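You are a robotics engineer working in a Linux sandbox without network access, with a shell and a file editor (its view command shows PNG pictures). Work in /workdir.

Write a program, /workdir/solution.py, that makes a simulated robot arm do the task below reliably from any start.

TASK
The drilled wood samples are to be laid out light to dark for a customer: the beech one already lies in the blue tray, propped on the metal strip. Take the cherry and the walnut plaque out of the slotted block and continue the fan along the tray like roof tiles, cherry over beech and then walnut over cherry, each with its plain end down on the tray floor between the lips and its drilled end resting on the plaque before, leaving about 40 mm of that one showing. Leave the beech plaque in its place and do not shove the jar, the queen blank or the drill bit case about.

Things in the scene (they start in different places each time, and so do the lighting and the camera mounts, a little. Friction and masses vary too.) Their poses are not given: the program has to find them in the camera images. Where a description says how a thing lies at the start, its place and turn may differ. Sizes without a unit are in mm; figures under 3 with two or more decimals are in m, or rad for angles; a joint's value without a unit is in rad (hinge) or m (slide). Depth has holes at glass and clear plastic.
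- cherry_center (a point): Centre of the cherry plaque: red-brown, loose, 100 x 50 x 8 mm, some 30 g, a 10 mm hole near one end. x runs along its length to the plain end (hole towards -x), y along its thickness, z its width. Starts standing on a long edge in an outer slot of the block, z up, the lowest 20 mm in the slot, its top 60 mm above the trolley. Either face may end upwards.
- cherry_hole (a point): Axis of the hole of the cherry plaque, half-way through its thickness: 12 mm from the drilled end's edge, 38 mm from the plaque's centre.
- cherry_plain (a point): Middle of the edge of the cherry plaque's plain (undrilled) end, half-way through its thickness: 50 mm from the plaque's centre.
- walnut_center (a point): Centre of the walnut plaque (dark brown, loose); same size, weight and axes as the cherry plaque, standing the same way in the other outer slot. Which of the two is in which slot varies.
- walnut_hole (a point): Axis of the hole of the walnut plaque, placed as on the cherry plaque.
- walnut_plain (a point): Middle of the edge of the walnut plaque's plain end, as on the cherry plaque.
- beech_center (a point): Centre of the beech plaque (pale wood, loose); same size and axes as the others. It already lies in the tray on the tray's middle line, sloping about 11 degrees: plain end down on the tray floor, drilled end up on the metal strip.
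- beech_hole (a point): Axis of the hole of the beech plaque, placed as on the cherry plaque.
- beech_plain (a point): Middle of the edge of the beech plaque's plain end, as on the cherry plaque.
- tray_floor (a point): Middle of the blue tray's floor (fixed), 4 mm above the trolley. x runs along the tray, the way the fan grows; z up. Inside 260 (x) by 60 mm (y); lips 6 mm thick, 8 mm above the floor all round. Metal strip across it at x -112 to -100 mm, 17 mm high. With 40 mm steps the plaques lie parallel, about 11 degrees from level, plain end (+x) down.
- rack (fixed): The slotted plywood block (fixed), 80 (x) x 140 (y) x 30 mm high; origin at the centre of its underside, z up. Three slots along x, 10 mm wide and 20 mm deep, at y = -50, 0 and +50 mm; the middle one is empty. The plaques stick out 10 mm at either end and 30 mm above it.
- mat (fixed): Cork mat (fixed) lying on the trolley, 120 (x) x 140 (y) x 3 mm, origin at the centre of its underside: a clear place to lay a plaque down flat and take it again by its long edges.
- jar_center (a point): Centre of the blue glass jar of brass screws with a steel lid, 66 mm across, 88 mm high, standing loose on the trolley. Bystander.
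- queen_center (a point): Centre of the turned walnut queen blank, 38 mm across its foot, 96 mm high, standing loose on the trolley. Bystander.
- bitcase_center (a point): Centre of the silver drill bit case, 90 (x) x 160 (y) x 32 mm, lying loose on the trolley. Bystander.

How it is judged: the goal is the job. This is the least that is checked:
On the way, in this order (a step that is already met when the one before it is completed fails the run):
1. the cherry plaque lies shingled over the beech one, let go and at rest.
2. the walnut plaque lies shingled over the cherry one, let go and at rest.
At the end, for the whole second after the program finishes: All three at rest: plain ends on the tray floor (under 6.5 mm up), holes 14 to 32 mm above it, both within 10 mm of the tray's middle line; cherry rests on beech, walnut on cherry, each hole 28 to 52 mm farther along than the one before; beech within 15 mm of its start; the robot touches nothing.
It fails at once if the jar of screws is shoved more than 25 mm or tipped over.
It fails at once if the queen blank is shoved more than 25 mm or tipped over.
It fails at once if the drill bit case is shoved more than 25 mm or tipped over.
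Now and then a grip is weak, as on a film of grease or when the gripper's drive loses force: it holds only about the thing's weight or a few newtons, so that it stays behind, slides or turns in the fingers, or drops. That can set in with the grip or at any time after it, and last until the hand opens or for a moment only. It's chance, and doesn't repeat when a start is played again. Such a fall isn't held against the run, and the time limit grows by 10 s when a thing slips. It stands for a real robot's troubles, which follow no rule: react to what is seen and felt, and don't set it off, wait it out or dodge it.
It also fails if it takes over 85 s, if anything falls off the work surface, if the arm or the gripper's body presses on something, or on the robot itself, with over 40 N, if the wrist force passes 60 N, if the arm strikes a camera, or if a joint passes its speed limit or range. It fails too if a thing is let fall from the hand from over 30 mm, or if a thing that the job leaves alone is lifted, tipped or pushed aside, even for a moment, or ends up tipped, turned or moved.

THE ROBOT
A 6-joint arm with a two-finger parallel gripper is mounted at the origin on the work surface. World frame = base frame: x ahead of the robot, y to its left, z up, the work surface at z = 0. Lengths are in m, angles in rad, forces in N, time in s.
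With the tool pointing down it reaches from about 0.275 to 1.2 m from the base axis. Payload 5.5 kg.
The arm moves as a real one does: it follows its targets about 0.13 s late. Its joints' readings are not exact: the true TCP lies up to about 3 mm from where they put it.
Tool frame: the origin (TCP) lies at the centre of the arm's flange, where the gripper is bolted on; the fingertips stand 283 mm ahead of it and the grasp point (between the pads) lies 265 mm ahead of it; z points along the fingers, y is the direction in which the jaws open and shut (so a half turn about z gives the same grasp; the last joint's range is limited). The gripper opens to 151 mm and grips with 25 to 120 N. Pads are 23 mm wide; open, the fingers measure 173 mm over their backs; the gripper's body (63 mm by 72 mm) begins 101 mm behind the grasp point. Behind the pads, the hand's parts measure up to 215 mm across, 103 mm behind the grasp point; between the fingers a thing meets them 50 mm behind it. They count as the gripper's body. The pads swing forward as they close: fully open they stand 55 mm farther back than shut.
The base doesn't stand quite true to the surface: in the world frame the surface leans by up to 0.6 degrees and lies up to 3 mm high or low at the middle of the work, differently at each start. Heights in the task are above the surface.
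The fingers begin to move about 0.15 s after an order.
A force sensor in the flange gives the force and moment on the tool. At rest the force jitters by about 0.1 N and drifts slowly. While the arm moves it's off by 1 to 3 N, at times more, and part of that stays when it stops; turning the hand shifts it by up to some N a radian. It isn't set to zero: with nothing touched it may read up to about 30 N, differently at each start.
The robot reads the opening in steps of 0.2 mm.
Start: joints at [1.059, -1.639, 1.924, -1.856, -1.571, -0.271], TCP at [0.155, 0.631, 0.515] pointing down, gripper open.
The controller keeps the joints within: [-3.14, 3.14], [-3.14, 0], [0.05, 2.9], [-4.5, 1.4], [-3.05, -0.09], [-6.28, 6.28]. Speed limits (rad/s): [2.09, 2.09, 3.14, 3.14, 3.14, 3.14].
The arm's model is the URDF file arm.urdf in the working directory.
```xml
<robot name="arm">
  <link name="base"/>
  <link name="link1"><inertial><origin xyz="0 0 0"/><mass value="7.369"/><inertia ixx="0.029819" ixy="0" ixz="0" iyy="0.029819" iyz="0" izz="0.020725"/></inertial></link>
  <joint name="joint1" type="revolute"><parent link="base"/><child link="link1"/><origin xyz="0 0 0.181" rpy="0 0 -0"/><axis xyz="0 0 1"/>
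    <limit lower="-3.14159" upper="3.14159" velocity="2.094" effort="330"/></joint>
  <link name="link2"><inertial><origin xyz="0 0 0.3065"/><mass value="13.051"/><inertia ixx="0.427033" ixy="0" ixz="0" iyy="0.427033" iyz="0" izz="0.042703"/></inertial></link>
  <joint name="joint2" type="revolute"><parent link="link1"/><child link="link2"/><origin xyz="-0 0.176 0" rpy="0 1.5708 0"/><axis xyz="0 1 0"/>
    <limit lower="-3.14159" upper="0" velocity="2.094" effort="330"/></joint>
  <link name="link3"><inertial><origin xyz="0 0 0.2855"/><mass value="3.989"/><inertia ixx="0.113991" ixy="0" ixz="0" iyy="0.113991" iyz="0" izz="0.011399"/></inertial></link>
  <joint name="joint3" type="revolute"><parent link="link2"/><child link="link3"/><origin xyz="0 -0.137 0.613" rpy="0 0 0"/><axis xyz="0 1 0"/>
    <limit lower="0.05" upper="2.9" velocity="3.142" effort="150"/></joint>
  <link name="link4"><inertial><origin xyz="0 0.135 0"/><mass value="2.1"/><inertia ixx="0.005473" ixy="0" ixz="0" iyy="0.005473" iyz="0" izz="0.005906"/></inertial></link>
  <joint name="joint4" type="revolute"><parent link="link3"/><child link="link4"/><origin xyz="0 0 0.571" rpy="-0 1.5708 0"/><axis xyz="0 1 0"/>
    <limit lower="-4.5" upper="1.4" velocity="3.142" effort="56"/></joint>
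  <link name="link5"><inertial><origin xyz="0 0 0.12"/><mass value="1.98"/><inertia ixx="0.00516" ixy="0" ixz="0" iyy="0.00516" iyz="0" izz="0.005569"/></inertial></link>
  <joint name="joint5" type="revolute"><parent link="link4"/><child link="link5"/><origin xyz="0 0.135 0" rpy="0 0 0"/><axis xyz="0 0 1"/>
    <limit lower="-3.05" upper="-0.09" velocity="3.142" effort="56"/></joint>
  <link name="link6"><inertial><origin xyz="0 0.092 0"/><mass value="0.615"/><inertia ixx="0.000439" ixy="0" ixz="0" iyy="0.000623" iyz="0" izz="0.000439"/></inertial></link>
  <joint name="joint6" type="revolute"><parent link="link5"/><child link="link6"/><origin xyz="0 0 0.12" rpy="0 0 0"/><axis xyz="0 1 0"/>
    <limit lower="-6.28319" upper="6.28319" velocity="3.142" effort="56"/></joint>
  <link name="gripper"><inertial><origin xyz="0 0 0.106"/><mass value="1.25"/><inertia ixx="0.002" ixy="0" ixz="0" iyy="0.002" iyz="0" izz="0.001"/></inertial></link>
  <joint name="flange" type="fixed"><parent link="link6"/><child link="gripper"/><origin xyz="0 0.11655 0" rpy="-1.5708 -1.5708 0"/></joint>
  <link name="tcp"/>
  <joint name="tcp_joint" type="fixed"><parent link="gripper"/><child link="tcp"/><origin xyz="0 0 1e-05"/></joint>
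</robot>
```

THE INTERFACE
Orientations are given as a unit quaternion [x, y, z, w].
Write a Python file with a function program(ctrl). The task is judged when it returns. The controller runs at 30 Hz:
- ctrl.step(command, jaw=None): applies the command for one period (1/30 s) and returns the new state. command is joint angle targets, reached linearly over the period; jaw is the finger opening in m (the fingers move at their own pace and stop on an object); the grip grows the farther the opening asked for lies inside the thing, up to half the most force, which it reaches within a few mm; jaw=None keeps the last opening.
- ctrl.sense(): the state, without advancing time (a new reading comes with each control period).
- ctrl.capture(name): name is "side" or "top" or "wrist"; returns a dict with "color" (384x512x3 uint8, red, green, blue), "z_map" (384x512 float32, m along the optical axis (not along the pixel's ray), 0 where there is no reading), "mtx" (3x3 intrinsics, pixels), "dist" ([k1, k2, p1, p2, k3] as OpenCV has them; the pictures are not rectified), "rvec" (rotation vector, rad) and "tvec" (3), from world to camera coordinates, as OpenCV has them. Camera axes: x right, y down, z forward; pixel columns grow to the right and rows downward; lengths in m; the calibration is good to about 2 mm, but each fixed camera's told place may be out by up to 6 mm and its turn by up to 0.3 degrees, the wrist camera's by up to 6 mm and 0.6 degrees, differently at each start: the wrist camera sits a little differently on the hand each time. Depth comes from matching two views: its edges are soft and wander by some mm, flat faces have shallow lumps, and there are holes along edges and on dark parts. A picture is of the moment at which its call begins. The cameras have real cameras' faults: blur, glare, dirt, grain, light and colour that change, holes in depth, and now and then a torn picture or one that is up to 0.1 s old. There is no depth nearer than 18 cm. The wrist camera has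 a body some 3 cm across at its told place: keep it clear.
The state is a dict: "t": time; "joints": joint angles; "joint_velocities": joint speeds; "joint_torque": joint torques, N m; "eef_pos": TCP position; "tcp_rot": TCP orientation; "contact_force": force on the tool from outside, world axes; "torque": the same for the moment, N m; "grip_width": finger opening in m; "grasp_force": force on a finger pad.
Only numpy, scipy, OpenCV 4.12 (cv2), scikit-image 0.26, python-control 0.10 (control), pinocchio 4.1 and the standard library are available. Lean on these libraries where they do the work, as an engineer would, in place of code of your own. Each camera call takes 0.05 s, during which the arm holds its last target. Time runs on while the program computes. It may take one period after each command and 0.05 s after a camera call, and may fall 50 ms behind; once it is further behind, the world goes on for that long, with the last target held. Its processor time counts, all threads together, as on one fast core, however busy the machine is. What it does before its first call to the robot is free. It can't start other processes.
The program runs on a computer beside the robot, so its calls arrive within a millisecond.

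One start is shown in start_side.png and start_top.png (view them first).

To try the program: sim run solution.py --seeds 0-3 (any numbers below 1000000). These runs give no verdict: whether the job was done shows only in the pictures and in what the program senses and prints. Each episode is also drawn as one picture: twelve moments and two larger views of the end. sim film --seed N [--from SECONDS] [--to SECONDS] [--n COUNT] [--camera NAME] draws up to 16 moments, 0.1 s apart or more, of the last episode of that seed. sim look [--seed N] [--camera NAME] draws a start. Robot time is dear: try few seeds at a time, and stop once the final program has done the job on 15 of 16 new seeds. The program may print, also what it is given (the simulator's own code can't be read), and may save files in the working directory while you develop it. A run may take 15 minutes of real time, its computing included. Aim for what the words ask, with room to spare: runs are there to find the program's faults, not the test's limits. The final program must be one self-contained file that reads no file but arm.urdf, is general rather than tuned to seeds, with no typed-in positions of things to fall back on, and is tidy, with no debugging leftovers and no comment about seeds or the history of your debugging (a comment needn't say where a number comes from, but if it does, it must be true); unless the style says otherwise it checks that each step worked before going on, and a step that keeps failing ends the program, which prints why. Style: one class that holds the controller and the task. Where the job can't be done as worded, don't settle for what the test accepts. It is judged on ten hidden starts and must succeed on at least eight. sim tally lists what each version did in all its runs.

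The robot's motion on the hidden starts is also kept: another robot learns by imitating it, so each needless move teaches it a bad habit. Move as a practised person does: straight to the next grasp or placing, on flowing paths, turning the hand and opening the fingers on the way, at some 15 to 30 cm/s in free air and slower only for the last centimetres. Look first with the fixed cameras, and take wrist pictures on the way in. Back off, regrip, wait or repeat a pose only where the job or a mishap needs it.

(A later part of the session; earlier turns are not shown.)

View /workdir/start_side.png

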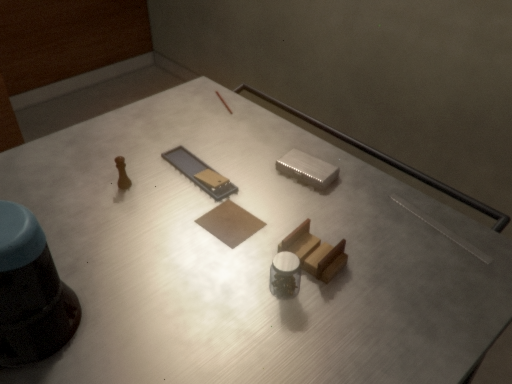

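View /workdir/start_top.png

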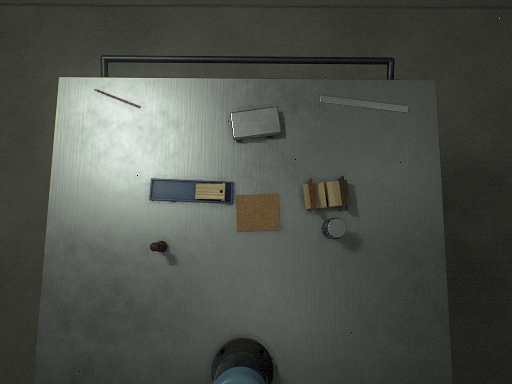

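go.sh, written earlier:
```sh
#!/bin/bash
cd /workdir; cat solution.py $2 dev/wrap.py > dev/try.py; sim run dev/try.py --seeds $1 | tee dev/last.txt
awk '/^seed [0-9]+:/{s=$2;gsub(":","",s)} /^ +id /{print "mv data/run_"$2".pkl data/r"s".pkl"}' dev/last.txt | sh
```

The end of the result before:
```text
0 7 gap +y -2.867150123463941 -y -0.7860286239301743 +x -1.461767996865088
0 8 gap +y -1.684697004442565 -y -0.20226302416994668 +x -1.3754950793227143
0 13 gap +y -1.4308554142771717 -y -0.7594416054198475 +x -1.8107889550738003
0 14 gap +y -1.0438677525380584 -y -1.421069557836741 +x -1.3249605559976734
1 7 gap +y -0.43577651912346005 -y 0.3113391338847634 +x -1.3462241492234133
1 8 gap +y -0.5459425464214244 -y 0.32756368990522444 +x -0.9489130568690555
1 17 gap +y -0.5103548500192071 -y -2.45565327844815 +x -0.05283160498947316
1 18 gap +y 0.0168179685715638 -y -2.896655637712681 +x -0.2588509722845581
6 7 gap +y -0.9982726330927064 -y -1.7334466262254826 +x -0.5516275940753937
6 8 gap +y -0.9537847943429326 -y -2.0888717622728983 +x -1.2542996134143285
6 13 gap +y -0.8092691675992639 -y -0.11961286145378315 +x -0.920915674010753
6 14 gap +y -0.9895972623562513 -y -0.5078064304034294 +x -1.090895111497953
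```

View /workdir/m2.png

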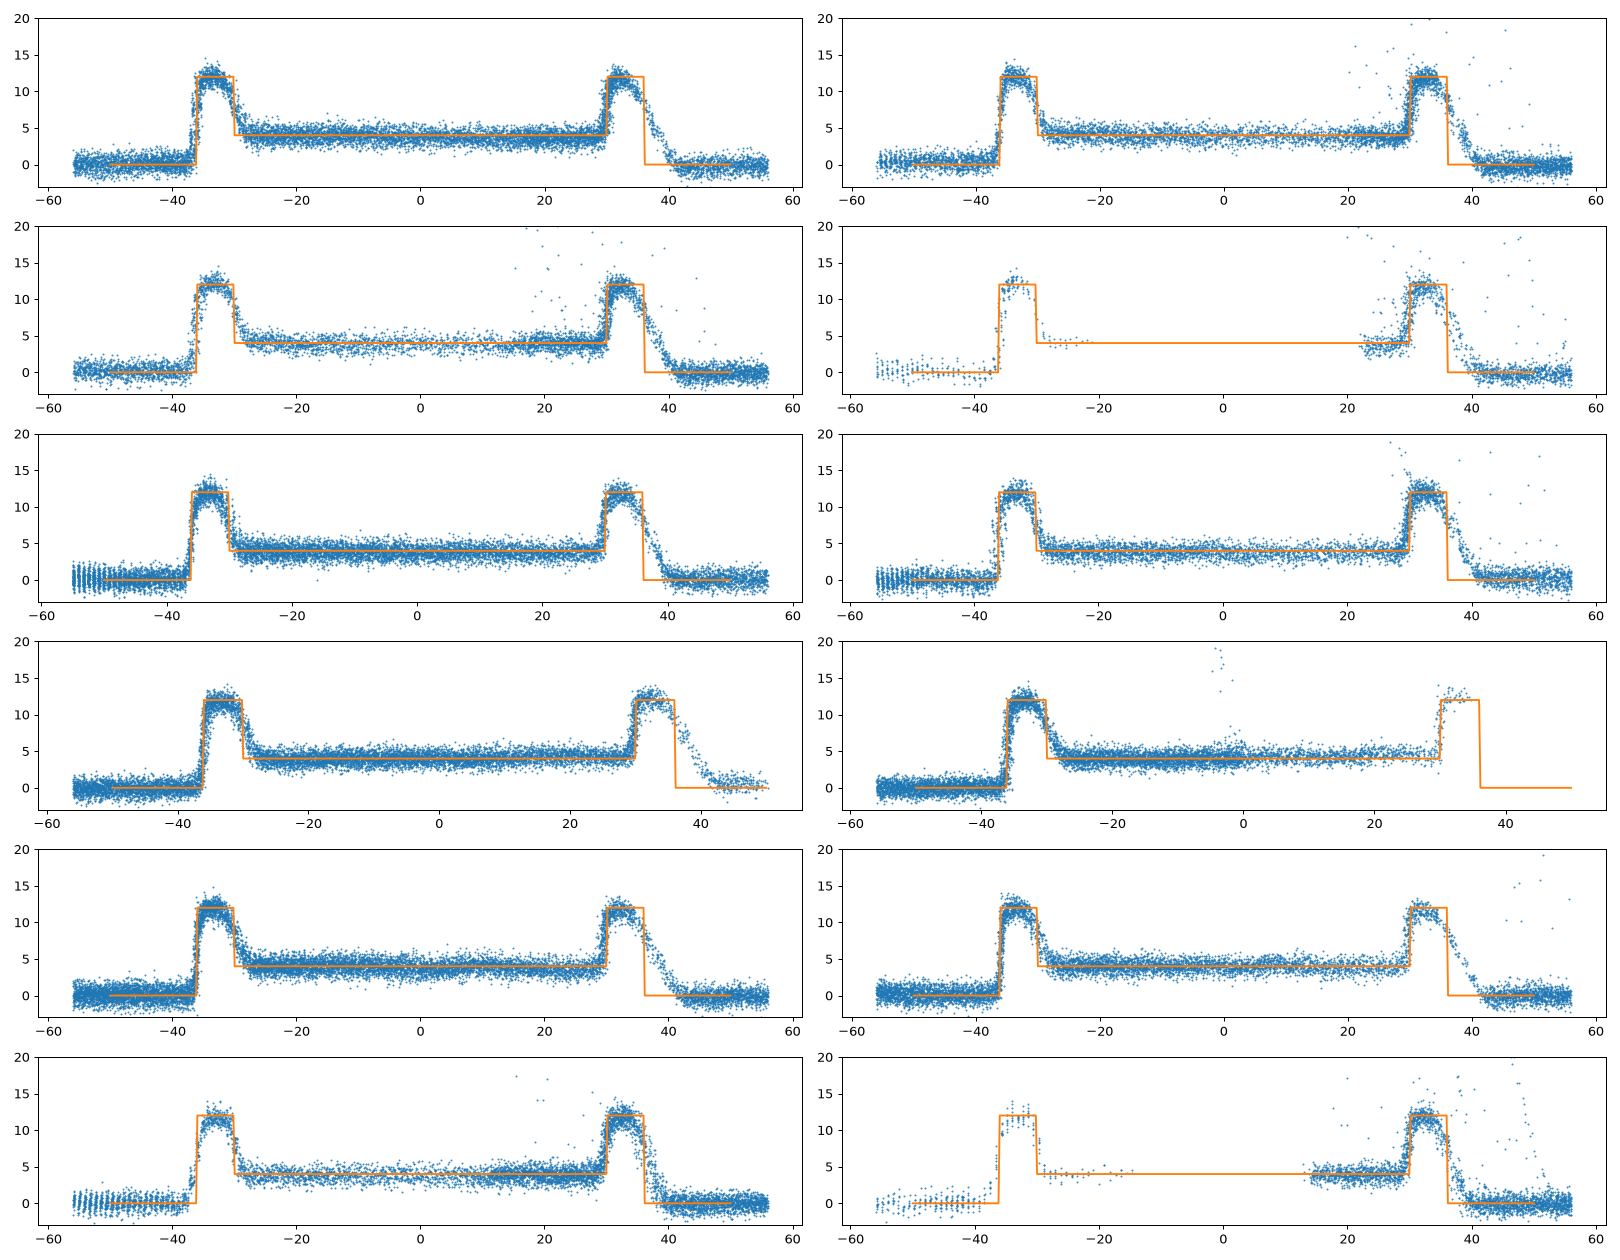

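```bash
cd /workdir; export OMP_NUM_THREADS=1 OPENBLAS_NUM_THREADS=1; PYTHONPATH=dev python - <<'E'
from ed import Ed
r=Ed()
r.between("def effort(","def way_out",'''def heading_change(start, goal, last_joint):
    """The turn about the vertical between two hand poses, and about where it leaves the last joint.

    It is the shorter turn unless that winds the joint up too far.
    """
    (x0, y0), (x1, y1) = (pose[:2] @ [0, 0, -PIVOT, 1] for pose in (start, goal))
    change = wrapped(np.arctan2(-goal[0, 1], goal[1, 1]) - np.arctan2(-start[0, 1], start[1, 1]))
    wound = last_joint + wrapped(np.arctan2(y1, x1) - np.arctan2(y0, x0)) - change
    unwind = 2 * np.pi * np.sign(wound) * (abs(wound) > (4.4 if abs(change) > 0.7 else 5.7))
    return change + unwind, wound - unwind


def effort(poses, last_joint):
    """A cost for the way of the flange and the turns of the hand through a series of poses."""
    cost = 0
    for start, goal in itertools.pairwise(poses):
        change, last_joint = heading_change(start, goal, last_joint)
        cost += 0.7 * np.linalg.norm((goal - start)[:3] @ [0, 0, -PIVOT, 1]) + 0.15 * abs(change)
    return cost


''')
r("""cost = grip.cost + tilt(pick) ** 2 + effort(hand, pick)
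""","""cost, stations = grip.cost + tilt(pick) ** 2, [hand, pick]
""")
r("""                    cost += tilt(place) ** 2 + effort(pick, place) + 1.5 * camera_low
                options.append((cost, plaque""","""                    cost += tilt(place) ** 2 + 2.5 * camera_low
                    stations.append(place)
                options.append((cost + effort(stations, self.joints[5]), plaque""")
r.between("    def reachable","    def margin_at",'''    def reachable(self, pose):
        """Whether the arm reaches the pose with its wrist joints well above everything."""
        joints = self.joints
        for between in self.turning_path(pose, np.linspace(0, 1, 6)[1:]):
            joints = self.solve_joints(between, joints)
            if joints is None:
                return False
        return min(self.data.oMi[k].translation[2] for k in (4, 5, 6)) > 0.17

    def turning_path(self, goal, progress):
        """Poses on the line from the hand to goal; heading and lean change separately."""
        start = self.hand_pose(self.joints)
        change = hand_angles(goal) - hand_angles(start)
        change[0], _ = heading_change(start, goal, self.joints[5])
        poses = np.tile(np.eye(4), (len(progress), 1, 1))
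        poses[:, :3, :3] = hand_rotation(hand_angles(start) + np.outer(progress, change))
        poses[:, :3, 3] = start[:3, 3] + np.outer(progress, goal[:3, 3] - start[:3, 3])
        return poses

''')
r("self.turning_path(start, goal, (1 -","self.turning_path(goal, (1 -")
r("self.turning_path(self.hand_pose(self.joints), self.home, np.array([share]))[0]","self.turning_path(self.home, [share])[0]")
r("            self.held.pose = np.linalg.inv(view.hand) @ seen\n","            self.held.pose = np.linalg.inv(view.hand) @ seen\n            self.held.pose[1, 3] = 0        # the pads centre it\n")
r("0.095, 0.028, 0.045 ","0.105, 0.024, 0.058 ")
r("cost += 80 * max(0, 0.014 - margin)","cost += 100 * max(0, 0.013 - margin)")
r.save()
E
dev/go.sh 20-25
```

```text
seed 20: ran (22.99 s, 0.38 s of it while the program computed)
  peaks (forces smoothed over 0.04 s; joint_speed as a share of its limit): {'wrist_N': 13.08, 'joint_speed': 0.44}
  printed:
     0.46 follow [-76.   0. -45.] [ 593.2 -312.3   26.8] F 0.0 w 110.4
     4.44 aim [ 1.3  1.3 -1.4 -0.8 -1.2 -0.9] False held None {'cherry': 0.27, 'walnut': 0.0}
     4.66 aim [ 1.5  1.6  2.4 -0.2 -1.2 -1. ] False held None {'cherry': 1.21, 'walnut': 0.0}
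     4.91 aim [ 1.3  1.7 -1.4 -0.2 -0.9 -1.1] True held None {'cherry': 1.75, 'walnut': 0.0}
     6.59 follow [  0.1 -12.3  45. ] [545.5 145.9  25. ] F 44.5 w 98.6
     9.28 aim [-0.4  1.4 -4.4 -0.3  0.4  0.3] False held [-2.2 -0.  -2.  -0.4 -0.3 -0.1] 
     9.49 aim [-0.6  1.4 -4.2 -0.4  0.4  0.4] True held [-2.3 -0.  -2.  -0.5 -0.4 -0.1] 
     11.11 follow [-76.   0. -45.] [ 572.4 -212.2   20.8] F 0.0 w 108.9
    the cherry plaque lies on the beech one
       plain [26.1 -1.7  5.7] hole [-59.9  -1.8  24.3] under [-101.1    0.4   20.7]
     13.72 aim [-5.9 -2.1  6.6 -0.5 -0.8 -1.1] False held None {'cherry': 1.75, 'walnut': 0.83}
     13.94 aim [-5.9 -2.1  6.7  0.  -1.  -0.9] True held None {'cherry': 1.75, 'walnut': 1.53}
     15.82 follow [  0.4 -12.3  45. ] [541.5 185.9  27.1] F 44.2 w 98.6
     18.41 aim [ 5.4  2.3 -6.6 -0.1  0.4 -0.4] False held [-0.4 -0.  -0.  -0.1 -0.4 -0. ] 
     18.62 aim [ 5.1  2.4 -6.4  0.   0.6 -0.7] True held [-0.5 -0.   0.   0.2 -0.7 -0.2] 
     20.27 follow [ -0.2 -12.3  45.6] [581.7 195.4 104.2] F 0.0 w 108.9
    the walnut plaque lies on the cherry one
       plain [66.2 -2.   4.9] hole [-19.7  -1.4  23.9] under [-59.9  -2.2  24.3]
     end 21.5 cam [[ 1.7  1.4  1.6  1.5  1.7  1.5]
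     [-0.8 -0.8 -0.8 -0.7 -0.7 -0.8]
     [ 4.9  6.1  5.7  5.9  5.3  5.8]] [4. 4. 4. 4. 4. 4.] map [ 2.6  3.2 -5.8]
    id 661029
seed 21: ran (22.87 s, 0.33 s of it while the program computed)
  peaks (forces smoothed over 0.04 s; joint_speed as a share of its limit): {'wrist_N': 21.45, 'joint_speed': 0.43}
  printed:
     0.48 follow [-101.8    0.   -45. ] [ 624.9 -246.1   26.8] F 0.0 w 110.0
     4.37 aim [  0.6 -13.7   0.3   0.3  -0.8   0.1] False held None {'cherry': 0.86, 'walnut': 0.0}
     4.58 aim [ -0.6 -12.2   0.3   0.   -0.7   0. ] True held None {'cherry': 1.68, 'walnut': 0.0}
     6.40 follow [-12.3 -12.3  45. ] [588.2 248.9  26.7] F 25.4 w 99.2
     9.18 aim [ 1.8  8.4 -7.7 -0.1  0.1  0. ] False held [ 2.4 -0.   3.6 -0.5  0.   0.2] 
     9.40 aim [ 1.1  8.4 -7.6 -0.2  0.4  0.2] True held [ 2.5 -0.   3.7 -0.6 -0.2  0.3] 
     10.92 follow [-101.8    0.   -45. ] [ 641.5 -151.3   19.3] F 0.0 w 108.9
    the cherry plaque lies on the beech one
       plain [31.3 -2.1  4.7] hole [-55.  -4.  22.] under [-98.6  -0.8  20.7]
     13.60 aim [-0.6 -7.6  6.3  0.3 -0.4  0.1] False held None {'cherry': 1.68, 'walnut': 0.41}
     13.82 aim [-1.1 -7.   6.7  0.4 -0.2  0.1] True held None {'cherry': 1.68, 'walnut': 1.08}
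     15.70 follow [-12.7 -12.3  45. ] [593.5 293.5  25.6] F 44.8 w 98.6
     18.35 aim [ 1.2  6.4 -4.7 -0.7  0.7  0.4] False held [-1.  -0.   0.7 -1.  -0.4 -0.2] 
     18.57 aim [-0.4  6.5 -4.2 -1.   0.9  1.3] True held [-1.7 -0.  -0.8 -1.3 -0.5 -0.2] 
     20.15 follow [-11.3 -13.4  45.7] [629.  300.9 106. ] F 0.0 w 108.9
    the walnut plaque lies on the cherry one
       plain [72.7  0.3  4.7] hole [-13.6  -1.2  21.7] under [-55.   -3.5  22. ]
     end 21.4 cam [[-0.2 -4.7 -0.3 -0.4 -0.3]
     [-1.2  7.1 -1.3 -1.3 -1.3]
     [ 0.9 12.5  3.7  4.2  3.5]] [4. 4. 4. 4. 4.] map [-3.4 -4.1 -6.3]
    id 483121
seed 22: ran (22.87 s, 0.33 s of it while the program computed)
  peaks (forces smoothed over 0.04 s; joint_speed as a share of its limit): {'wrist_N': 9.19, 'joint_speed': 0.39}
  printed:
     0.46 follow [-81.7   0.  -45. ] [ 599.2 -252.9   26.8] F 0.0 w 110.4
     4.28 aim [ 5.1 -0.2 -2.8  0.2 -0.5  1.1] False held None {'cherry': 0.84, 'walnut': 0.0}
     4.49 aim [ 5.1 -0.1 -2.9  0.9 -0.4  0.9] True held None {'cherry': 1.62, 'walnut': 0.0}
     6.38 follow [  4.1 -12.3  45. ] [596.4 187.3  23.5] F 43.7 w 98.6
     9.09 aim [-4.4  2.8 -3.9 -0.2  1.  -0.1] False held [-0.2 -0.   0.8 -0.3 -0.9  0.1] 
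     9.31 aim [-5.7  2.8 -3.7 -0.3  1.  -0.7] True held [-0.2 -0.   0.9 -0.3 -1.  -0.1] 
     10.96 follow [-81.7   0.  -45. ] [ 583.9 -151.7   19.8] F 0.0 w 108.9
    the cherry plaque lies on the beech one
       plain [29.8 -1.   4.6] hole [-56.4  -3.   22.2] under [-97.9  -1.1  20.7]
     13.64 aim [ 4.3 -2.5  3.   0.6 -0.3  0.7] False held None {'cherry': 1.62, 'walnut': 0.74}
     13.86 aim [ 4.3 -2.7  3.5  0.  -0.5  1. ] True held None {'cherry': 1.62, 'walnut': 1.5}
     15.71 follow [  3.4 -12.3  45. ] [592.1 228.4  22.9] F 43.7 w 98.6
     18.29 aim [-4.   2.8 -3.7  0.1  0.1  0.6] False held [-0.6 -0.   0.7 -0.2 -0.   0.3] 
     18.51 aim [-4.   2.5 -3.5  0.   0.2  0.9] True held [-0.5 -0.   0.7 -0.3 -0.1  0.4] 
     20.19 follow [  4.4 -12.3  45.2] [622.1 241.  103. ] F 0.0 w 108.9
    the walnut plaque lies on the cherry one
       plain [71.9 -1.4  4.4] hole [-14.3  -2.7  21.9] under [-56.4  -2.5  22.2]
     end 21.4 cam [[ 4.   4.   3.9  4.   4. ]
     [-1.6 -1.5 -1.5 -1.6 -1.5]
     [ 0.6  0.6  1.1  1.5  1.1]] [4. 4. 4. 4. 4.] map [-0.6  2.  -7. ]
    id 292167
seed 23: ran (22.7 s, 0.37 s of it while the program computed)
  peaks (forces smoothed over 0.04 s; joint_speed as a share of its limit): {'wrist_N': 11.23, 'joint_speed': 0.41}
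  printed:
     0.47 follow [-99.4   0.  -45. ] [ 615.8 -157.4   26.8] F 0.0 w 110.2
     4.06 aim [ 1.1  0.5  2.5 -0.4 -1.5  0.7] False held None {'cherry': 0.77, 'walnut': 0.0}
     4.28 aim [ 1.1  0.7  2.2 -0.5 -1.2  0.4] True held None {'cherry': 1.54, 'walnut': 0.0}
     6.16 follow [-11.2 -12.3  45. ] [545.9 209.6  28.6] F 44.2 w 98.6
     8.68 aim [ 0.6  1.6 -5.6 -0.5  0.4 -0.3] False held [ 0.2  0.   0.8 -0.8 -0.2  0. ] 
     8.89 aim [-0.5  1.9 -5.2 -0.5  0.9 -0.6] True held [ 0.3  0.   0.8 -1.  -0.7 -0.1] 
     10.51 follow [-99.4   0.  -45. ] [ 599.5 -253.4   22.9] F 0.0 w 108.9
    the cherry plaque lies on the beech one
       plain [26.6 -2.1  5.1] hole [-59.5  -2.7  23.5] under [-100.8   -1.9   20.7]
     13.29 aim [ 1.  -2.   3.6 -0.4 -1.9  0.7] False held None {'cherry': 1.54, 'walnut': 0.18}
     13.51 aim [ 0.8 -2.2  2.9 -0.4 -1.2  0.7] True held None {'cherry': 1.54, 'walnut': 0.15}
     15.39 follow [-12.3 -12.3  45. ] [554.  249.6  25.5] F 45.0 w 98.6
     18.18 aim [-3.4  2.7 -2.7 -0.3  0.5  0.6] False held [-2.4 -0.  -2.1 -0.5 -0.4  0. ] 
     18.39 aim [-4.6  2.9 -2.5 -0.2  0.7  0.3] True held [-2.3 -0.  -2.  -0.6 -0.6  0.2] 
     20.01 follow [-11.8 -12.6  45.7] [585.2 252.5 106.8] F 0.0 w 108.9
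    the walnut plaque lies on the cherry one
       plain [67.  -2.   4.7] hole [-18.9  -3.4  23.4] under [-59.5  -2.8  23.5]
     end 21.3 cam [[ 2.9  2.9  3.1  2.9  2.9]
     [-1.4 -1.5 -1.5 -1.6 -1.5]
     [ 7.6  8.2  7.4  8.5  8.2]] [4. 4. 4. 4. 4.] map [-1.1  2.7 -3.9]
    id 599201
seed 24: ran (23.85 s, 0.37 s of it while the program computed)
  peaks (forces smoothed over 0.04 s; joint_speed as a share of its limit): {'wrist_N': 7.01, 'joint_speed': 0.43}
  printed:
     0.46 follow [-101.7    0.   -45. ] [ 545.9 -160.4   26.8] F 0.0 w 110.4
     3.94 aim [ 1.3 -9.1 -1.9  1.3 -1.  -1. ] False held None {'cherry': 0.5, 'walnut': 0.0}
     4.16 aim [ 1.5 -8.9 -1.6  1.1 -0.9 -1. ] True held None {'cherry': 1.08, 'walnut': 0.0}
     6.04 follow [  0.9 -12.3  45. ] [610.3 244.4  24.7] F 41.1 w 98.3
     8.82 aim [ 9.9  0.1  1.7  0.  -1.2 -0.6] False held [ 1.4 -0.   3.3 -0.   1.2  0. ] 
     9.04 aim [10.3 -0.3  2.1  0.  -0.9 -0.7] True held [ 1.5 -0.   3.3  0.2  0.9 -0.1] 
     10.82 follow [-101.7    0.   -45. ] [ 534.3 -268.    27.4] F 0.0 w 108.6
    the cherry plaque lies on the beech one
       plain [27.9 -1.5  4.5] hole [-58.4  -2.4  21.8] under [-98.9  -1.2  20.7]
     13.94 aim [-5.3  0.4 -3.2  1.1 -1.1 -1.1] False held None {'cherry': 1.08, 'walnut': 0.89}
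     14.16 aim [-5.2  0.1 -3.   1.  -1.1 -1.3] True held None {'cherry': 1.08, 'walnut': 1.67}
     16.01 follow [  0.2 -12.3  45. ] [611.7 284.2  24. ] F 41.3 w 98.3
     19.09 aim [ 4.7  1.   3.5 -0.4  0.9 -0.1] False held [-0.8 -0.   0.7 -0.6 -0.8  0. ] 
     19.31 aim [ 6.8  0.7  3.8 -0.4  0.5  0.2] False held [-0.1 -0.   2.  -0.4 -0.4 -0.2] 
     19.56 aim [ 4.5  0.3  3.9 -0.2  0.  -0.8] True held [ 1.7 -0.  -1.  -0.  -0.1 -0.2] 
     21.11 follow [ -0.6 -12.5  45. ] [650.9 291.6 110.6] F 0.0 w 108.6
    the walnut plaque lies on the cherry one
       plain [69.7 -2.7  4. ] hole [-16.6  -3.3  21. ] under [-58.4  -3.1  21.8]
     end 22.4 cam [[-2.8 -2.9 -2.8 -2.9 -2.9]
     [ 4.   3.9  3.9  4.   3.9]
     [-1.2 -0.5 -1.6 -0.7 -0.7]] [4.  4.  4.  4.  3.9] map [ 6.9 -9.2  1.2]
    id 355335
seed 25: ran (23.02 s, 0.37 s of it while the program computed)
  peaks (forces smoothed over 0.04 s; joint_speed as a share of its limit): {'wrist_N': 7.94, 'joint_speed': 0.43}
  printed:
     0.47 follow [-82.   0. -45.] [ 537.9 -240.5   26.8] F 0.0 w 110.2
     4.15 aim [ 4.1 -0.6  1.3  0.7  0.7 -0.8] False held None {'cherry': 0.72, 'walnut': 0.0}
     4.37 aim [ 4.3 -0.8  1.1  0.6  0.3 -0.6] True held None {'cherry': 1.34, 'walnut': 0.0}
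     6.25 follow [ -4.4 -12.3  45. ] [515.5 126.5  27.5] F 40.5 w 98.3
     8.70 aim [ 2.9 -0.1 -5.5  0.2  0.8  1.4] False held [-0.2 -0.   1.1 -0.8 -0.6  1. ] 
     8.92 aim [ 2.4  0.1 -5.1 -0.   1.1  0.7] True held [-0.4 -0.   0.9 -0.5 -0.9  0.4] 
     10.63 follow [-82.   0. -45.] [ 558.1 -340.4   22.6] F 0.0 w 108.6
    the cherry plaque lies on the beech one
       plain [26.1 -1.9  5.8] hole [-59.9  -3.1  24.4] under [-100.5    0.6   20.7]
     13.45 aim [-1.4  0.1  1.8  0.6  0.2 -0.7] False held None {'cherry': 1.34, 'walnut': 0.07}
     13.67 aim [-0.4 -0.1  3.7  0.2 -2.5 -0.7] False held None {'cherry': 1.34, 'walnut': 0.71}
     13.92 aim [-0.6  0.1  3.4  0.9 -1.7 -0.6] True held None {'cherry': 1.34, 'walnut': 1.29}
     15.57 follow [ -4.  -12.3  45. ] [519.4 166.6  25.5] F 41.6 w 98.3
     18.35 aim [-3.   0.2 -3.5  0.1 -1.1 -0.4] False held [-3.1 -0.  -2.1  0.5  1.  -0.3] 
     18.57 aim [-2.5  0.3 -3.4  0.1 -1.4  0.3] True held [-3.  -0.  -2.   0.3  1.3 -0. ] 
     20.28 follow [ -4.1 -12.1  43.6] [551.  171.8 105.3] F 0.0 w 106.2
    the walnut plaque lies on the cherry one
       plain [67.7  0.5  4.9] hole [-18.3  -1.8  23.6] under [-59.9  -2.8  24.4]
     end 21.6 cam [[3.8 4.1 4.  3.9 3.8 4. ]
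     [3.3 3.3 3.1 3.3 3.2 3.4]
     [1.6 1.1 2.1 1.6 2.2 1.4]] [4.  4.  4.  3.8 4.  3.9] map [ 6.5 -0.9 -3.9]
    id 361064
seed 20 drawn, picture: /workdir/pics/film_23_20.png
seed 21 drawn, picture: /workdir/pics/film_23_21.png
seed 22 drawn, picture: /workdir/pics/film_23_22.png
seed 23 drawn, picture: /workdir/pics/film_23_23.png
seed 24 drawn, picture: /workdir/pics/film_23_24.png
seed 25 drawn, picture: /workdir/pics/film_23_25.png
6 run
```

```bash
cd /workdir; export OMP_NUM_THREADS=1 OPENBLAS_NUM_THREADS=1; cat > dev/t8.py <<'E'
from off import *
T=[]
for s,i in ((20,4),(21,4),(23,10),(23,11),(25,10),(24,5)):
    tr,sh,ev,fx=load(s);f=Fake(sh[0][1],{});r=Shingler(f)
    n,f.state,x=sh[i];f.shots[n]=[x];v=r.look(n);im=big(v,4)
    z=cv2.applyColorMap(np.clip((v.depth-.2)/.25*255,0,255).astype(np.uint8),cv2.COLORMAP_TURBO);z[v.depth==0]=0;z=cv2.resize(z,None,fx=4,fy=4,interpolation=0)
    for k,pose,p,g in ev:
        if k==i:v.pose=pose;draw(r,v,im,p,PLAQUE,4);draw(r,v,z,p,PLAQUE,4,(0,0,0));u=(r.project(v,p[None,:3,3])[0][0]*4).astype(int)
    T.append(np.vstack([a[u[1]-170:u[1]+170,u[0]-320:u[0]+320] for a in (im,z)]))
cv2.imwrite('m.png',np.vstack([np.hstack(T[:3]),np.hstack(T[3:])]))
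E
python dev/t8.py; cp m.png m2.png; python dev/show.py 21 3 4
```

View /workdir/m2.png

View /workdir/m.png

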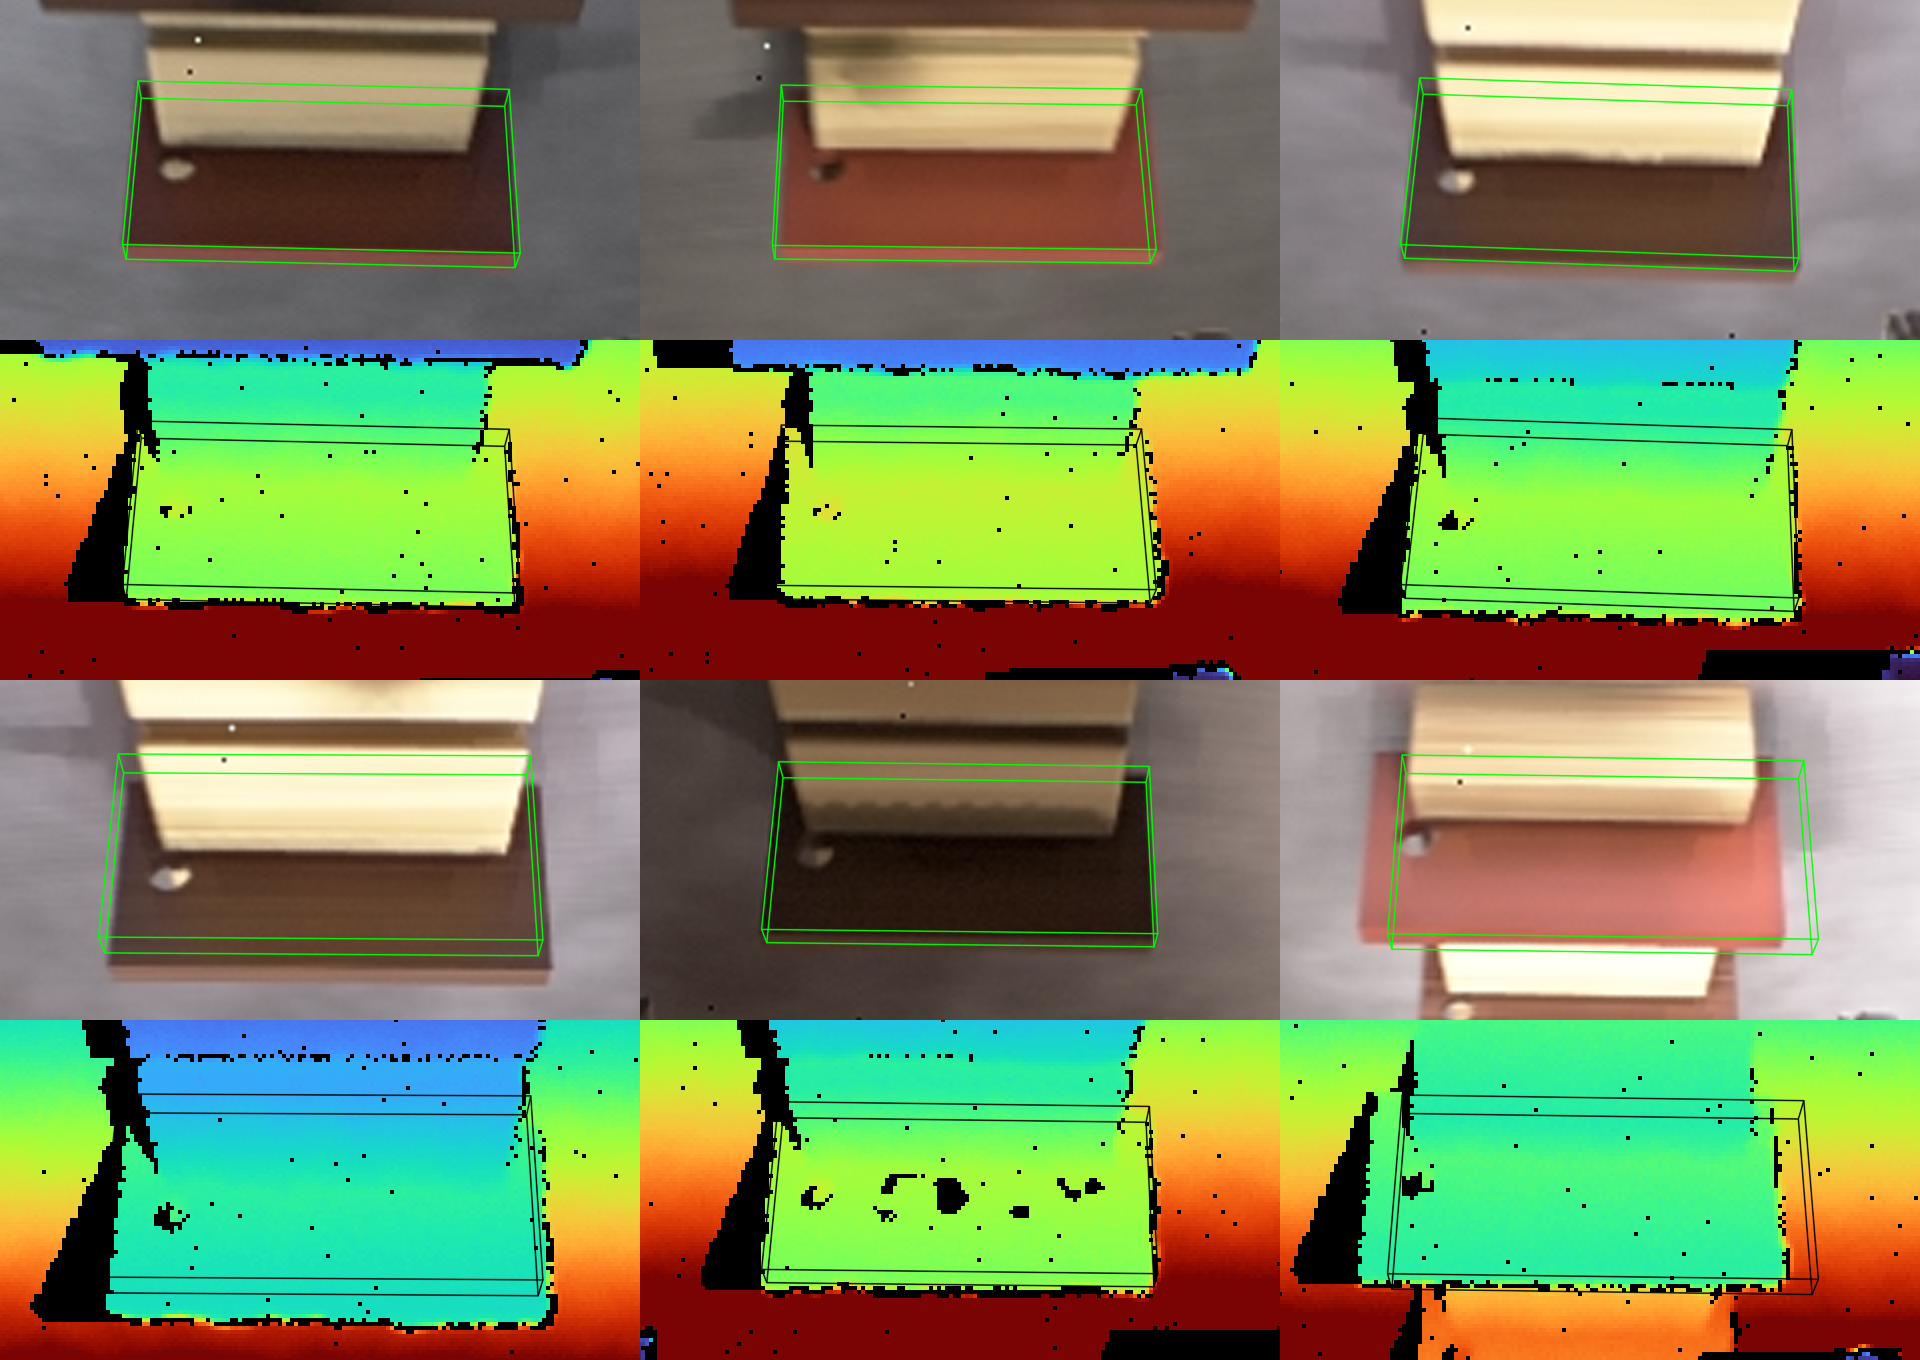

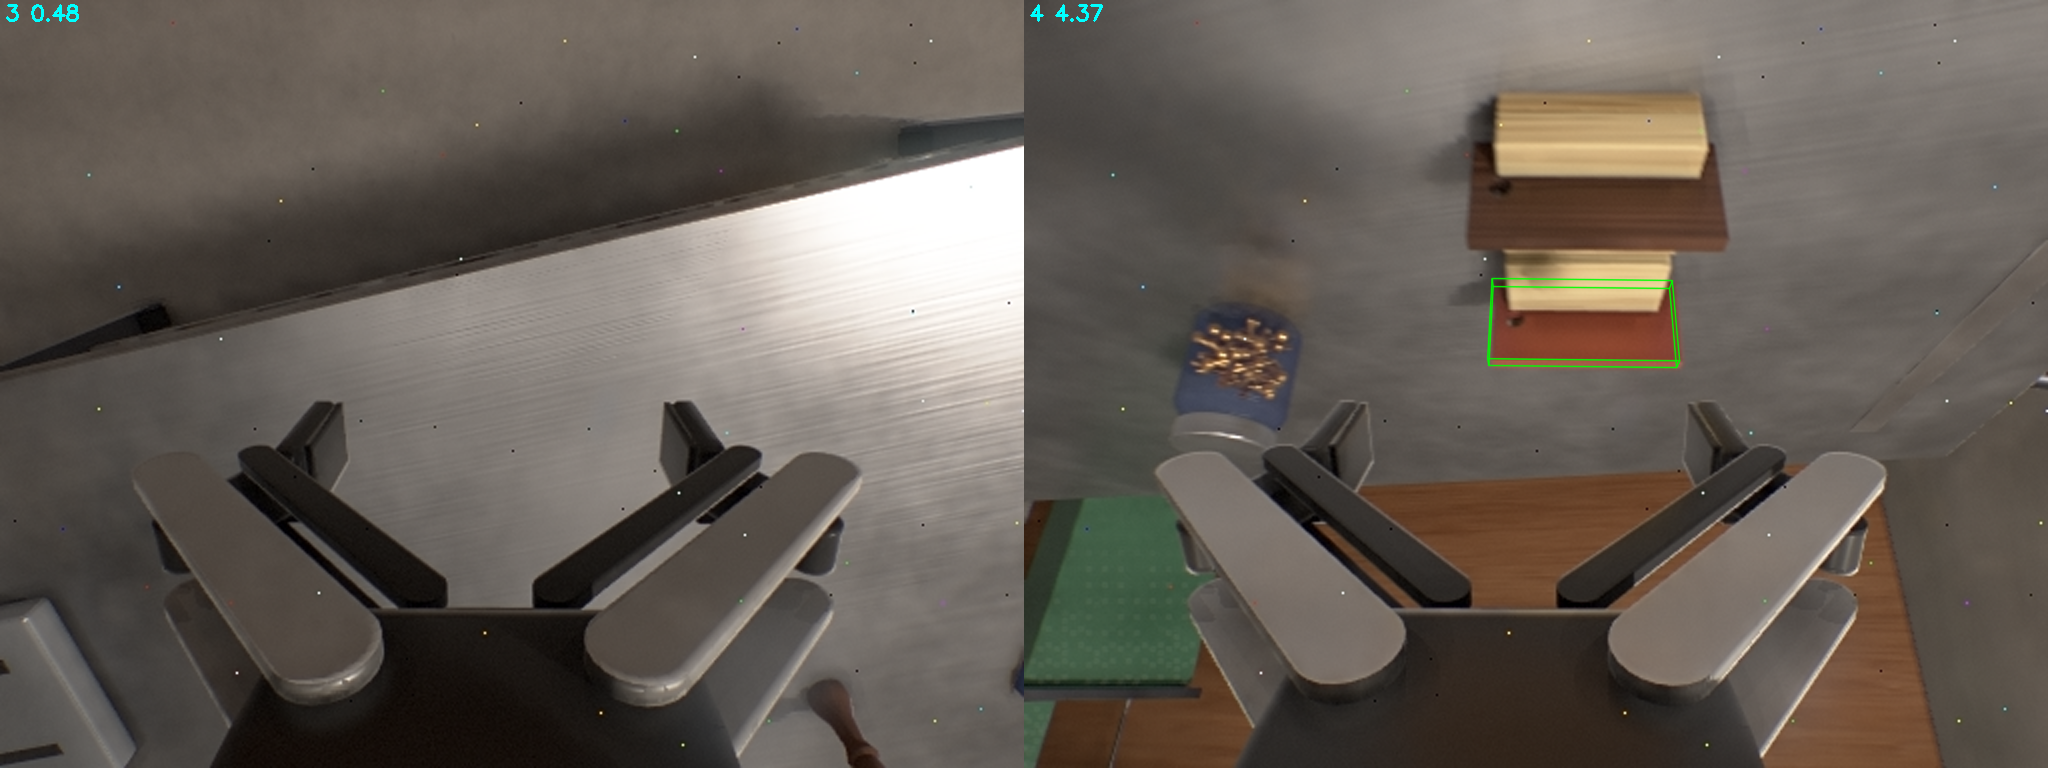

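```bash
cd /workdir; export OMP_NUM_THREADS=1 OPENBLAS_NUM_THREADS=1; sed -i 's/v.pose.copy(),p,g\[/v.pose.copy(),None if p is None else p.copy(),g[/' dev/wrap.py
cat > dev/t9.py <<'E'
from off import *
Z=[];H=[];HH=[]
for s in (0,1,6,20,21,22,23,24,25):
    tr,sh,ev,fx=load(s);f=Fake(sh[0][1],{});r=Shingler(f);m0=None;o=[]
    for i,(n,st,x) in enumerate(sh):
        if n!='wrist':continue
        cam=np.linalg.inv(make_pose(x['tvec'],turn(x['rvec'])));m=np.linalg.inv(r.hand_pose(st['joints']))@cam
        if m0 is None:m0=m
        d=np.linalg.norm((m-m0)[:3,3])*1000
        if d>.5:print('stale',s,i,round(d,1))
    for k,pose,p,g in ev:
        if isinstance(g,str) or p is None:continue
        n,f.state,x=sh[k];f.shots[n]=[x];v=r.look(n);v.pose=pose
        if abs(p[2,2])>.98 and p[2,3]<.05 and f.state['grip_width']>.105:
            q=r.measure_plaque(v,r.poses_around(make_pose([.001,-.002,.001])@p,.015))
            P=r.cloud(v,make_pose(q[:3,3]*[1,1,0]),np.array([.15,.15,.012]),2)
            for it in range(4):
                A=np.c_[P[:,:2]-q[:2,3],np.ones(len(P))];c=np.linalg.lstsq(A,P[:,2])[0];e=A@c-P[:,2];P=P[abs(e)<2*e.std()]
            o.append(((q[2,3]-c[2])*1000,r.hole_evidence(v,q)))
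        elif f.state['grip_width']<.1:HH.append(r.hole_evidence(v,p))
    print(s,np.array(o).T[0],np.array(o).T[1]);Z+=[a[0] for a in o]
print(np.mean(Z),np.std(Z),'held hole',np.min(HH),np.median(HH))
E
python dev/t9.py
PYTHONPATH=dev python - <<'E'
from ed import Ed
r=Ed()
r("""        rows, peak = np.arange""","""        # Where the depth falls away behind the edge, it tells the outline from a lit crease near it.
        beyond = np.mean((measured == 0) | (measured > depths + 0.012), 1)
        falls = (beyond[:, :3].mean(1) < 0.4) & (beyond[:, -3:].mean(1) > 0.6)
        brink = offsets[-1] - 0.0005 * beyond.sum(1, keepdims=True)
        rise[falls] *= np.exp(-((offsets[3:-3] - brink[falls]) / 0.002) ** 2)
        rows, peak = np.arange""")
r.save()
E
echo; python dev/t9.py | grep -v stale
```

```text
0 [35.21 35.23 34.66 34.65] [0.9  0.72 0.71 0.92]
1 [35.23 35.17 34.71 34.63] [0.71 0.73 0.81 0.66]
6 [34.87 34.82 34.79 34.09] [0.71 0.58 0.57 0.46]
20 [34.83 34.96 31.27 34.   34.33] [0.88 0.94 0.52 0.84 0.7 ]
stale 21 4 14.2
stale 21 14 6.3
21 [35.1  35.19 34.43 34.71] [0.85 0.81 0.42 0.67]
22 [34.88 34.78 34.57 34.71] [0.84 0.78 0.75 0.76]
23 [34.35 34.27 31.7  32.13] [0.77 0.78 0.13 0.06]
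stale 24 14 6.7
stale 24 15 4.8
24 [34.66 34.76 34.67 34.88] [0.5  0.58 0.89 0.78]
25 [34.84 34.88 30.99 33.   31.66] [0.72 0.66 0.07 0.64 0.34]
34.27899930257026 1.1427710471124366 held hole 0.16433252 0.91738325

0 [34.93 34.98 34.49 34.56] [0.87 0.67 0.7  0.92]
1 [34.89 34.76 34.59 34.38] [0.7  0.72 0.81 0.63]
6 [34.61 34.61 34.35 33.73] [0.68 0.53 0.41 0.43]
20 [34.47 34.58 34.52 33.91 34.04] [0.82 0.88 0.89 0.82 0.69]
21 [34.36 34.78 34.23 34.53] [0.78 0.78 0.35 0.65]
22 [34.3  34.23 34.39 34.52] [0.73 0.72 0.74 0.78]
23 [34.03 34.07 34.25 34.37] [0.75 0.75 0.71 0.8 ]
24 [34.44 34.58 34.35 34.64] [0.5  0.58 0.86 0.76]
25 [34.35 34.63 34.22 34.66 34.17] [0.66 0.62 0.76 0.79 0.83]
34.43355900400976 0.2699462096670257 held hole 0.16433252 0.91738325
```

```bash
cd /workdir; export OMP_NUM_THREADS=1 OPENBLAS_NUM_THREADS=1; PYTHONPATH=dev python - <<'E'
from ed import Ed
r=Ed()
r("""        hand = self.hand_pose(np.array(state["joints"], float))
        if camera == "wrist":
            pose""","""        hand = self.hand_pose(np.array(state["joints"], float))
        if camera == "wrist":
            # A picture may be older than the joint readings, so the hand's pose is taken from it.
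            if self.camera_mount is None:
                self.camera_mount = np.linalg.inv(pose) @ hand
            hand = pose @ self.camera_mount
            pose""")
r("        self.camera_shifts, self.camera_trust = [], []      # its single estimates\n","        self.camera_shifts = []             # its single estimates\n")
r("        self.camera_shift = np.zeros(3) ","        self.camera_mount = None            # the hand's pose in the wrist camera's frame, as told\n        self.camera_shift = np.zeros(3) ")
r.between("        self.camera_shifts.append(","        view.pose[:3, 3] += view.hand",'''        if self.camera_shifts and sum(len(tip[0]) for tip in tips) < 2:
            return
        self.camera_shifts.append(self.camera_shift + (trial.pose - view.pose)[:3, 3] @ view.hand[:3, :3])
        shift = np.median(self.camera_shifts, 0)
''')
r("        self.calibrate_wrist_camera(self.look())\n","        for _ in range(3):\n            self.calibrate_wrist_camera(self.look())\n")
r('''        self.hole_votes = {"cherry": 0.0, "walnut": 0.0}''','''        # The holes are too small for the fixed cameras. Until the wrist camera has looked, they are
        # taken to be at the ends nearer the robot.
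        self.hole_votes = {"cherry": 0.1, "walnut": 0.1}''')
r.between("    def note_plaque","    def place(",'''    def place(''')
r("    def place(    def place(","    def place(")
r("""    def measure_held(self, view):""",'''    def hole_first(self, name, view, pose):
        """The pose, turned end for end if the pictures so far put the hole at its +x end."""
        votes = self.hole_votes[name] + self.hole_evidence(view, pose)
        self.hole_votes[name] = abs(votes)
        return pose if votes >= 0 else pose @ END_OVER

    def measure_held(self, view):''')
r("np.linalg.inv(view.hand) @ seen\n","np.linalg.inv(view.hand) @ self.hole_first(self.held.name, view, seen)\n")
r("""            if self.note_plaque(name, seen, view):
""","""            self.lost.discard(name)
            self.plaques[name] = self.hole_first(name, view, seen)
            if self.plaques[name] is not seen:
""")
r("        self.note_plaque(name, pose, view)\n","        self.plaques[name] = pose if seen is None else self.hole_first(name, view, pose)\n        self.lost.discard(name)\n")
r("""
        A stale or torn picture gives an answer that agrees with no other.
""","""
        A torn or misread picture gives an answer that agrees with no other.
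""")
r.save()
s=open('dev/wrap.py').read()
s=s.replace("np.array(r.camera_shifts).T*1000,np.array(r.camera_trust),","r.camera_shift*1000,np.std(r.camera_shifts,0)*1000,")
s=s.replace("        def check_laid(s):","""        def sight(s,n,*a):
            p=super().sight(n,*a);print(' %.2f sight'%s.state['t'],len(c.shots)-1,p,n not in s.lost and (s.plaques[n][:3,3]*1000,s.plaques[n][2,:3]*90,round(float(s.hole_votes[n]),2)));return p
        def spot_from_above(s):
            p=super().spot_from_above();print('   top',len(c.shots)-1,None if p is None else p*1000);return p
        def check_laid(s):""")
s=s.replace("if n and s.plaques[n] is not None:","if n:")
open('dev/wrap.py','w').write(s)
E
cat > dev/mkhook.sh <<'E'
# usage: mkhook "[(grip number, seconds after grip, steps, opening beyond width)]"
cat > /workdir/dev/hook.py <<F

_PLAN=$1
_S={'n':0,'t0':None,'k':0}
def _HOOK(c,q,jaw):
    r=getattr(c,'r',None)
    if r is None or r.held is None:_S['t0']=None;return q,jaw
    if _S['t0'] is None:_S.update(t0=r.state['t'],n=_S['n']+1,k=0)
    for n,dt,steps,w in _PLAN:
        if n==_S['n'] and r.state['t']-_S['t0']>dt and _S['k']<steps:
            _S['k']+=1;return q,r.held.width+w
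    return q,jaw
F
E
sh dev/mkhook.sh "[(1,1.7,8,.002),(3,0.3,12,.002)]"; dev/go.sh 30 dev/hook.py
```

```text
seed 30: ran (33.62 s, 0.49 s of it while the program computed)
  peaks (forces smoothed over 0.04 s; joint_speed as a share of its limit): {'wrist_N': 27.76, 'joint_speed': 0.47}
  printed:
     0.47 follow [-102.8    0.   -45. ] [ 590.5 -265.6   26.8] F 0.0 w 110.2
     4.45 aim [ 4.1 -0.1 -2.2  0.2 -1.   0.7] False held None {'cherry': 1.04, 'walnut': 0.1}
     4.67 aim [ 4.7  0.  -2.2  0.2 -1.1  0.6] True held None {'cherry': 1.89, 'walnut': 0.1}
     6.52 follow [  3.3 -12.3  45. ] [527.8 257.   24.2] F 41.9 w 98.6
    9.7 s: the cherry plaque has slipped out of the hand
     9.70 sight 9 None (array([571.9, -14.3,   3. ]), array([-3.5, 89.9, -2.4]), 0.95)
     9.70 follow [-42.   -2.2   1.5] [571.8 -14.4   1. ] F 0.0 w 110.0
     10.65 aim [ 1.9  2.  -0.6  0.6  0.4  0.3] False held None {'cherry': 1.89, 'walnut': 0.1}
     10.87 aim [ 2.6  1.7 -0.8  0.9  0.4  0.2] True held None {'cherry': 2.86, 'walnut': 0.1}
     12.68 follow [  1.8 -12.3  -0. ] [537.8 254.6  15.7] F 27.8 w 99.2
    13.2 s: the hand has met something on its way
     13.15 follow [  1.8 -12.3  -0. ] [537.8 254.6  15.7] F 81.2 w 97.7
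     14.93 aim [ 1.4  0.9 -2.4  0.2 -0.  -0.5] False held [ 0.9 -0.   1.3  0.2  0.  -0. ] 
     15.15 aim [ 0.8  0.9 -2.4  0.4  0.4 -0.5] True held [ 0.9 -0.   1.2  0.4 -0.4  0. ] 
     16.80 follow [-102.8    0.   -45. ] [ 620.7 -170.    20.6] F 0.0 w 108.9
    the cherry plaque lies on the beech one
       plain [25.8 -1.5  4.3] hole [-60.3   0.3  22.4] under [-100.7   -0.6   22.1]
     19.28 aim [-5.3  2.5  2.3  0.1 -0.7  0.3] False held None {'cherry': 5.6, 'walnut': 1.02}
     19.50 aim [-5.6  2.7  3.4  0.6 -1.2  0.5] True held None {'cherry': 5.6, 'walnut': 1.93}
     21.38 follow [  1.3 -12.3  45. ] [523.7 299.3  23.5] F 41.6 w 98.6
    23.3 s: the walnut plaque has slipped out of the hand
     23.30 sight 19 None (array([ 613.8, -170.2,   32.4]), array([ 1.1,  1.1, 90. ]), 3.56)
     23.30 follow [-102.4    0.7  -44.3] [ 614.7 -166.6   24.3] F 0.0 w 110.0
     24.02 aim [ 0.1 -0.1 -0.2 -0.6 -0.1  0. ] False held None {'cherry': 5.6, 'walnut': 4.38}
     24.23 aim [ 0.4  0.  -0.2 -0.2 -0.5  0. ] True held None {'cherry': 5.6, 'walnut': 5.22}
     26.12 follow [  1.3 -12.3  45. ] [523.7 299.3  24.8] F 41.7 w 98.6
     28.97 aim [ 0.9 -3.7 -6.8 -0.1  0.2  0.3] False held [-1.3 -0.   0.7 -0.  -0.2 -0. ] 
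     29.18 aim [ 0.4 -3.3 -6.6 -0.   0.1  0.2] True held [-1.5 -0.   0.6  0.  -0.1 -0. ] 
     30.80 follow [  1.5 -12.3  45.1] [558.5 304.2 102.3] F 0.0 w 108.6
    the walnut plaque lies on the cherry one
       plain [65.8 -0.4  5.2] hole [-20.1  -2.3  24.5] under [-60.3   0.6  22.4]
     end 32.0 cam [ 4.9 -0.7  0.7] [0.1 0.1 0.4] map [ 3.3 -2.9 -8.2]
    id 369758
seed 30 drawn, picture: /workdir/pics/film_24_30.png
1 run
```

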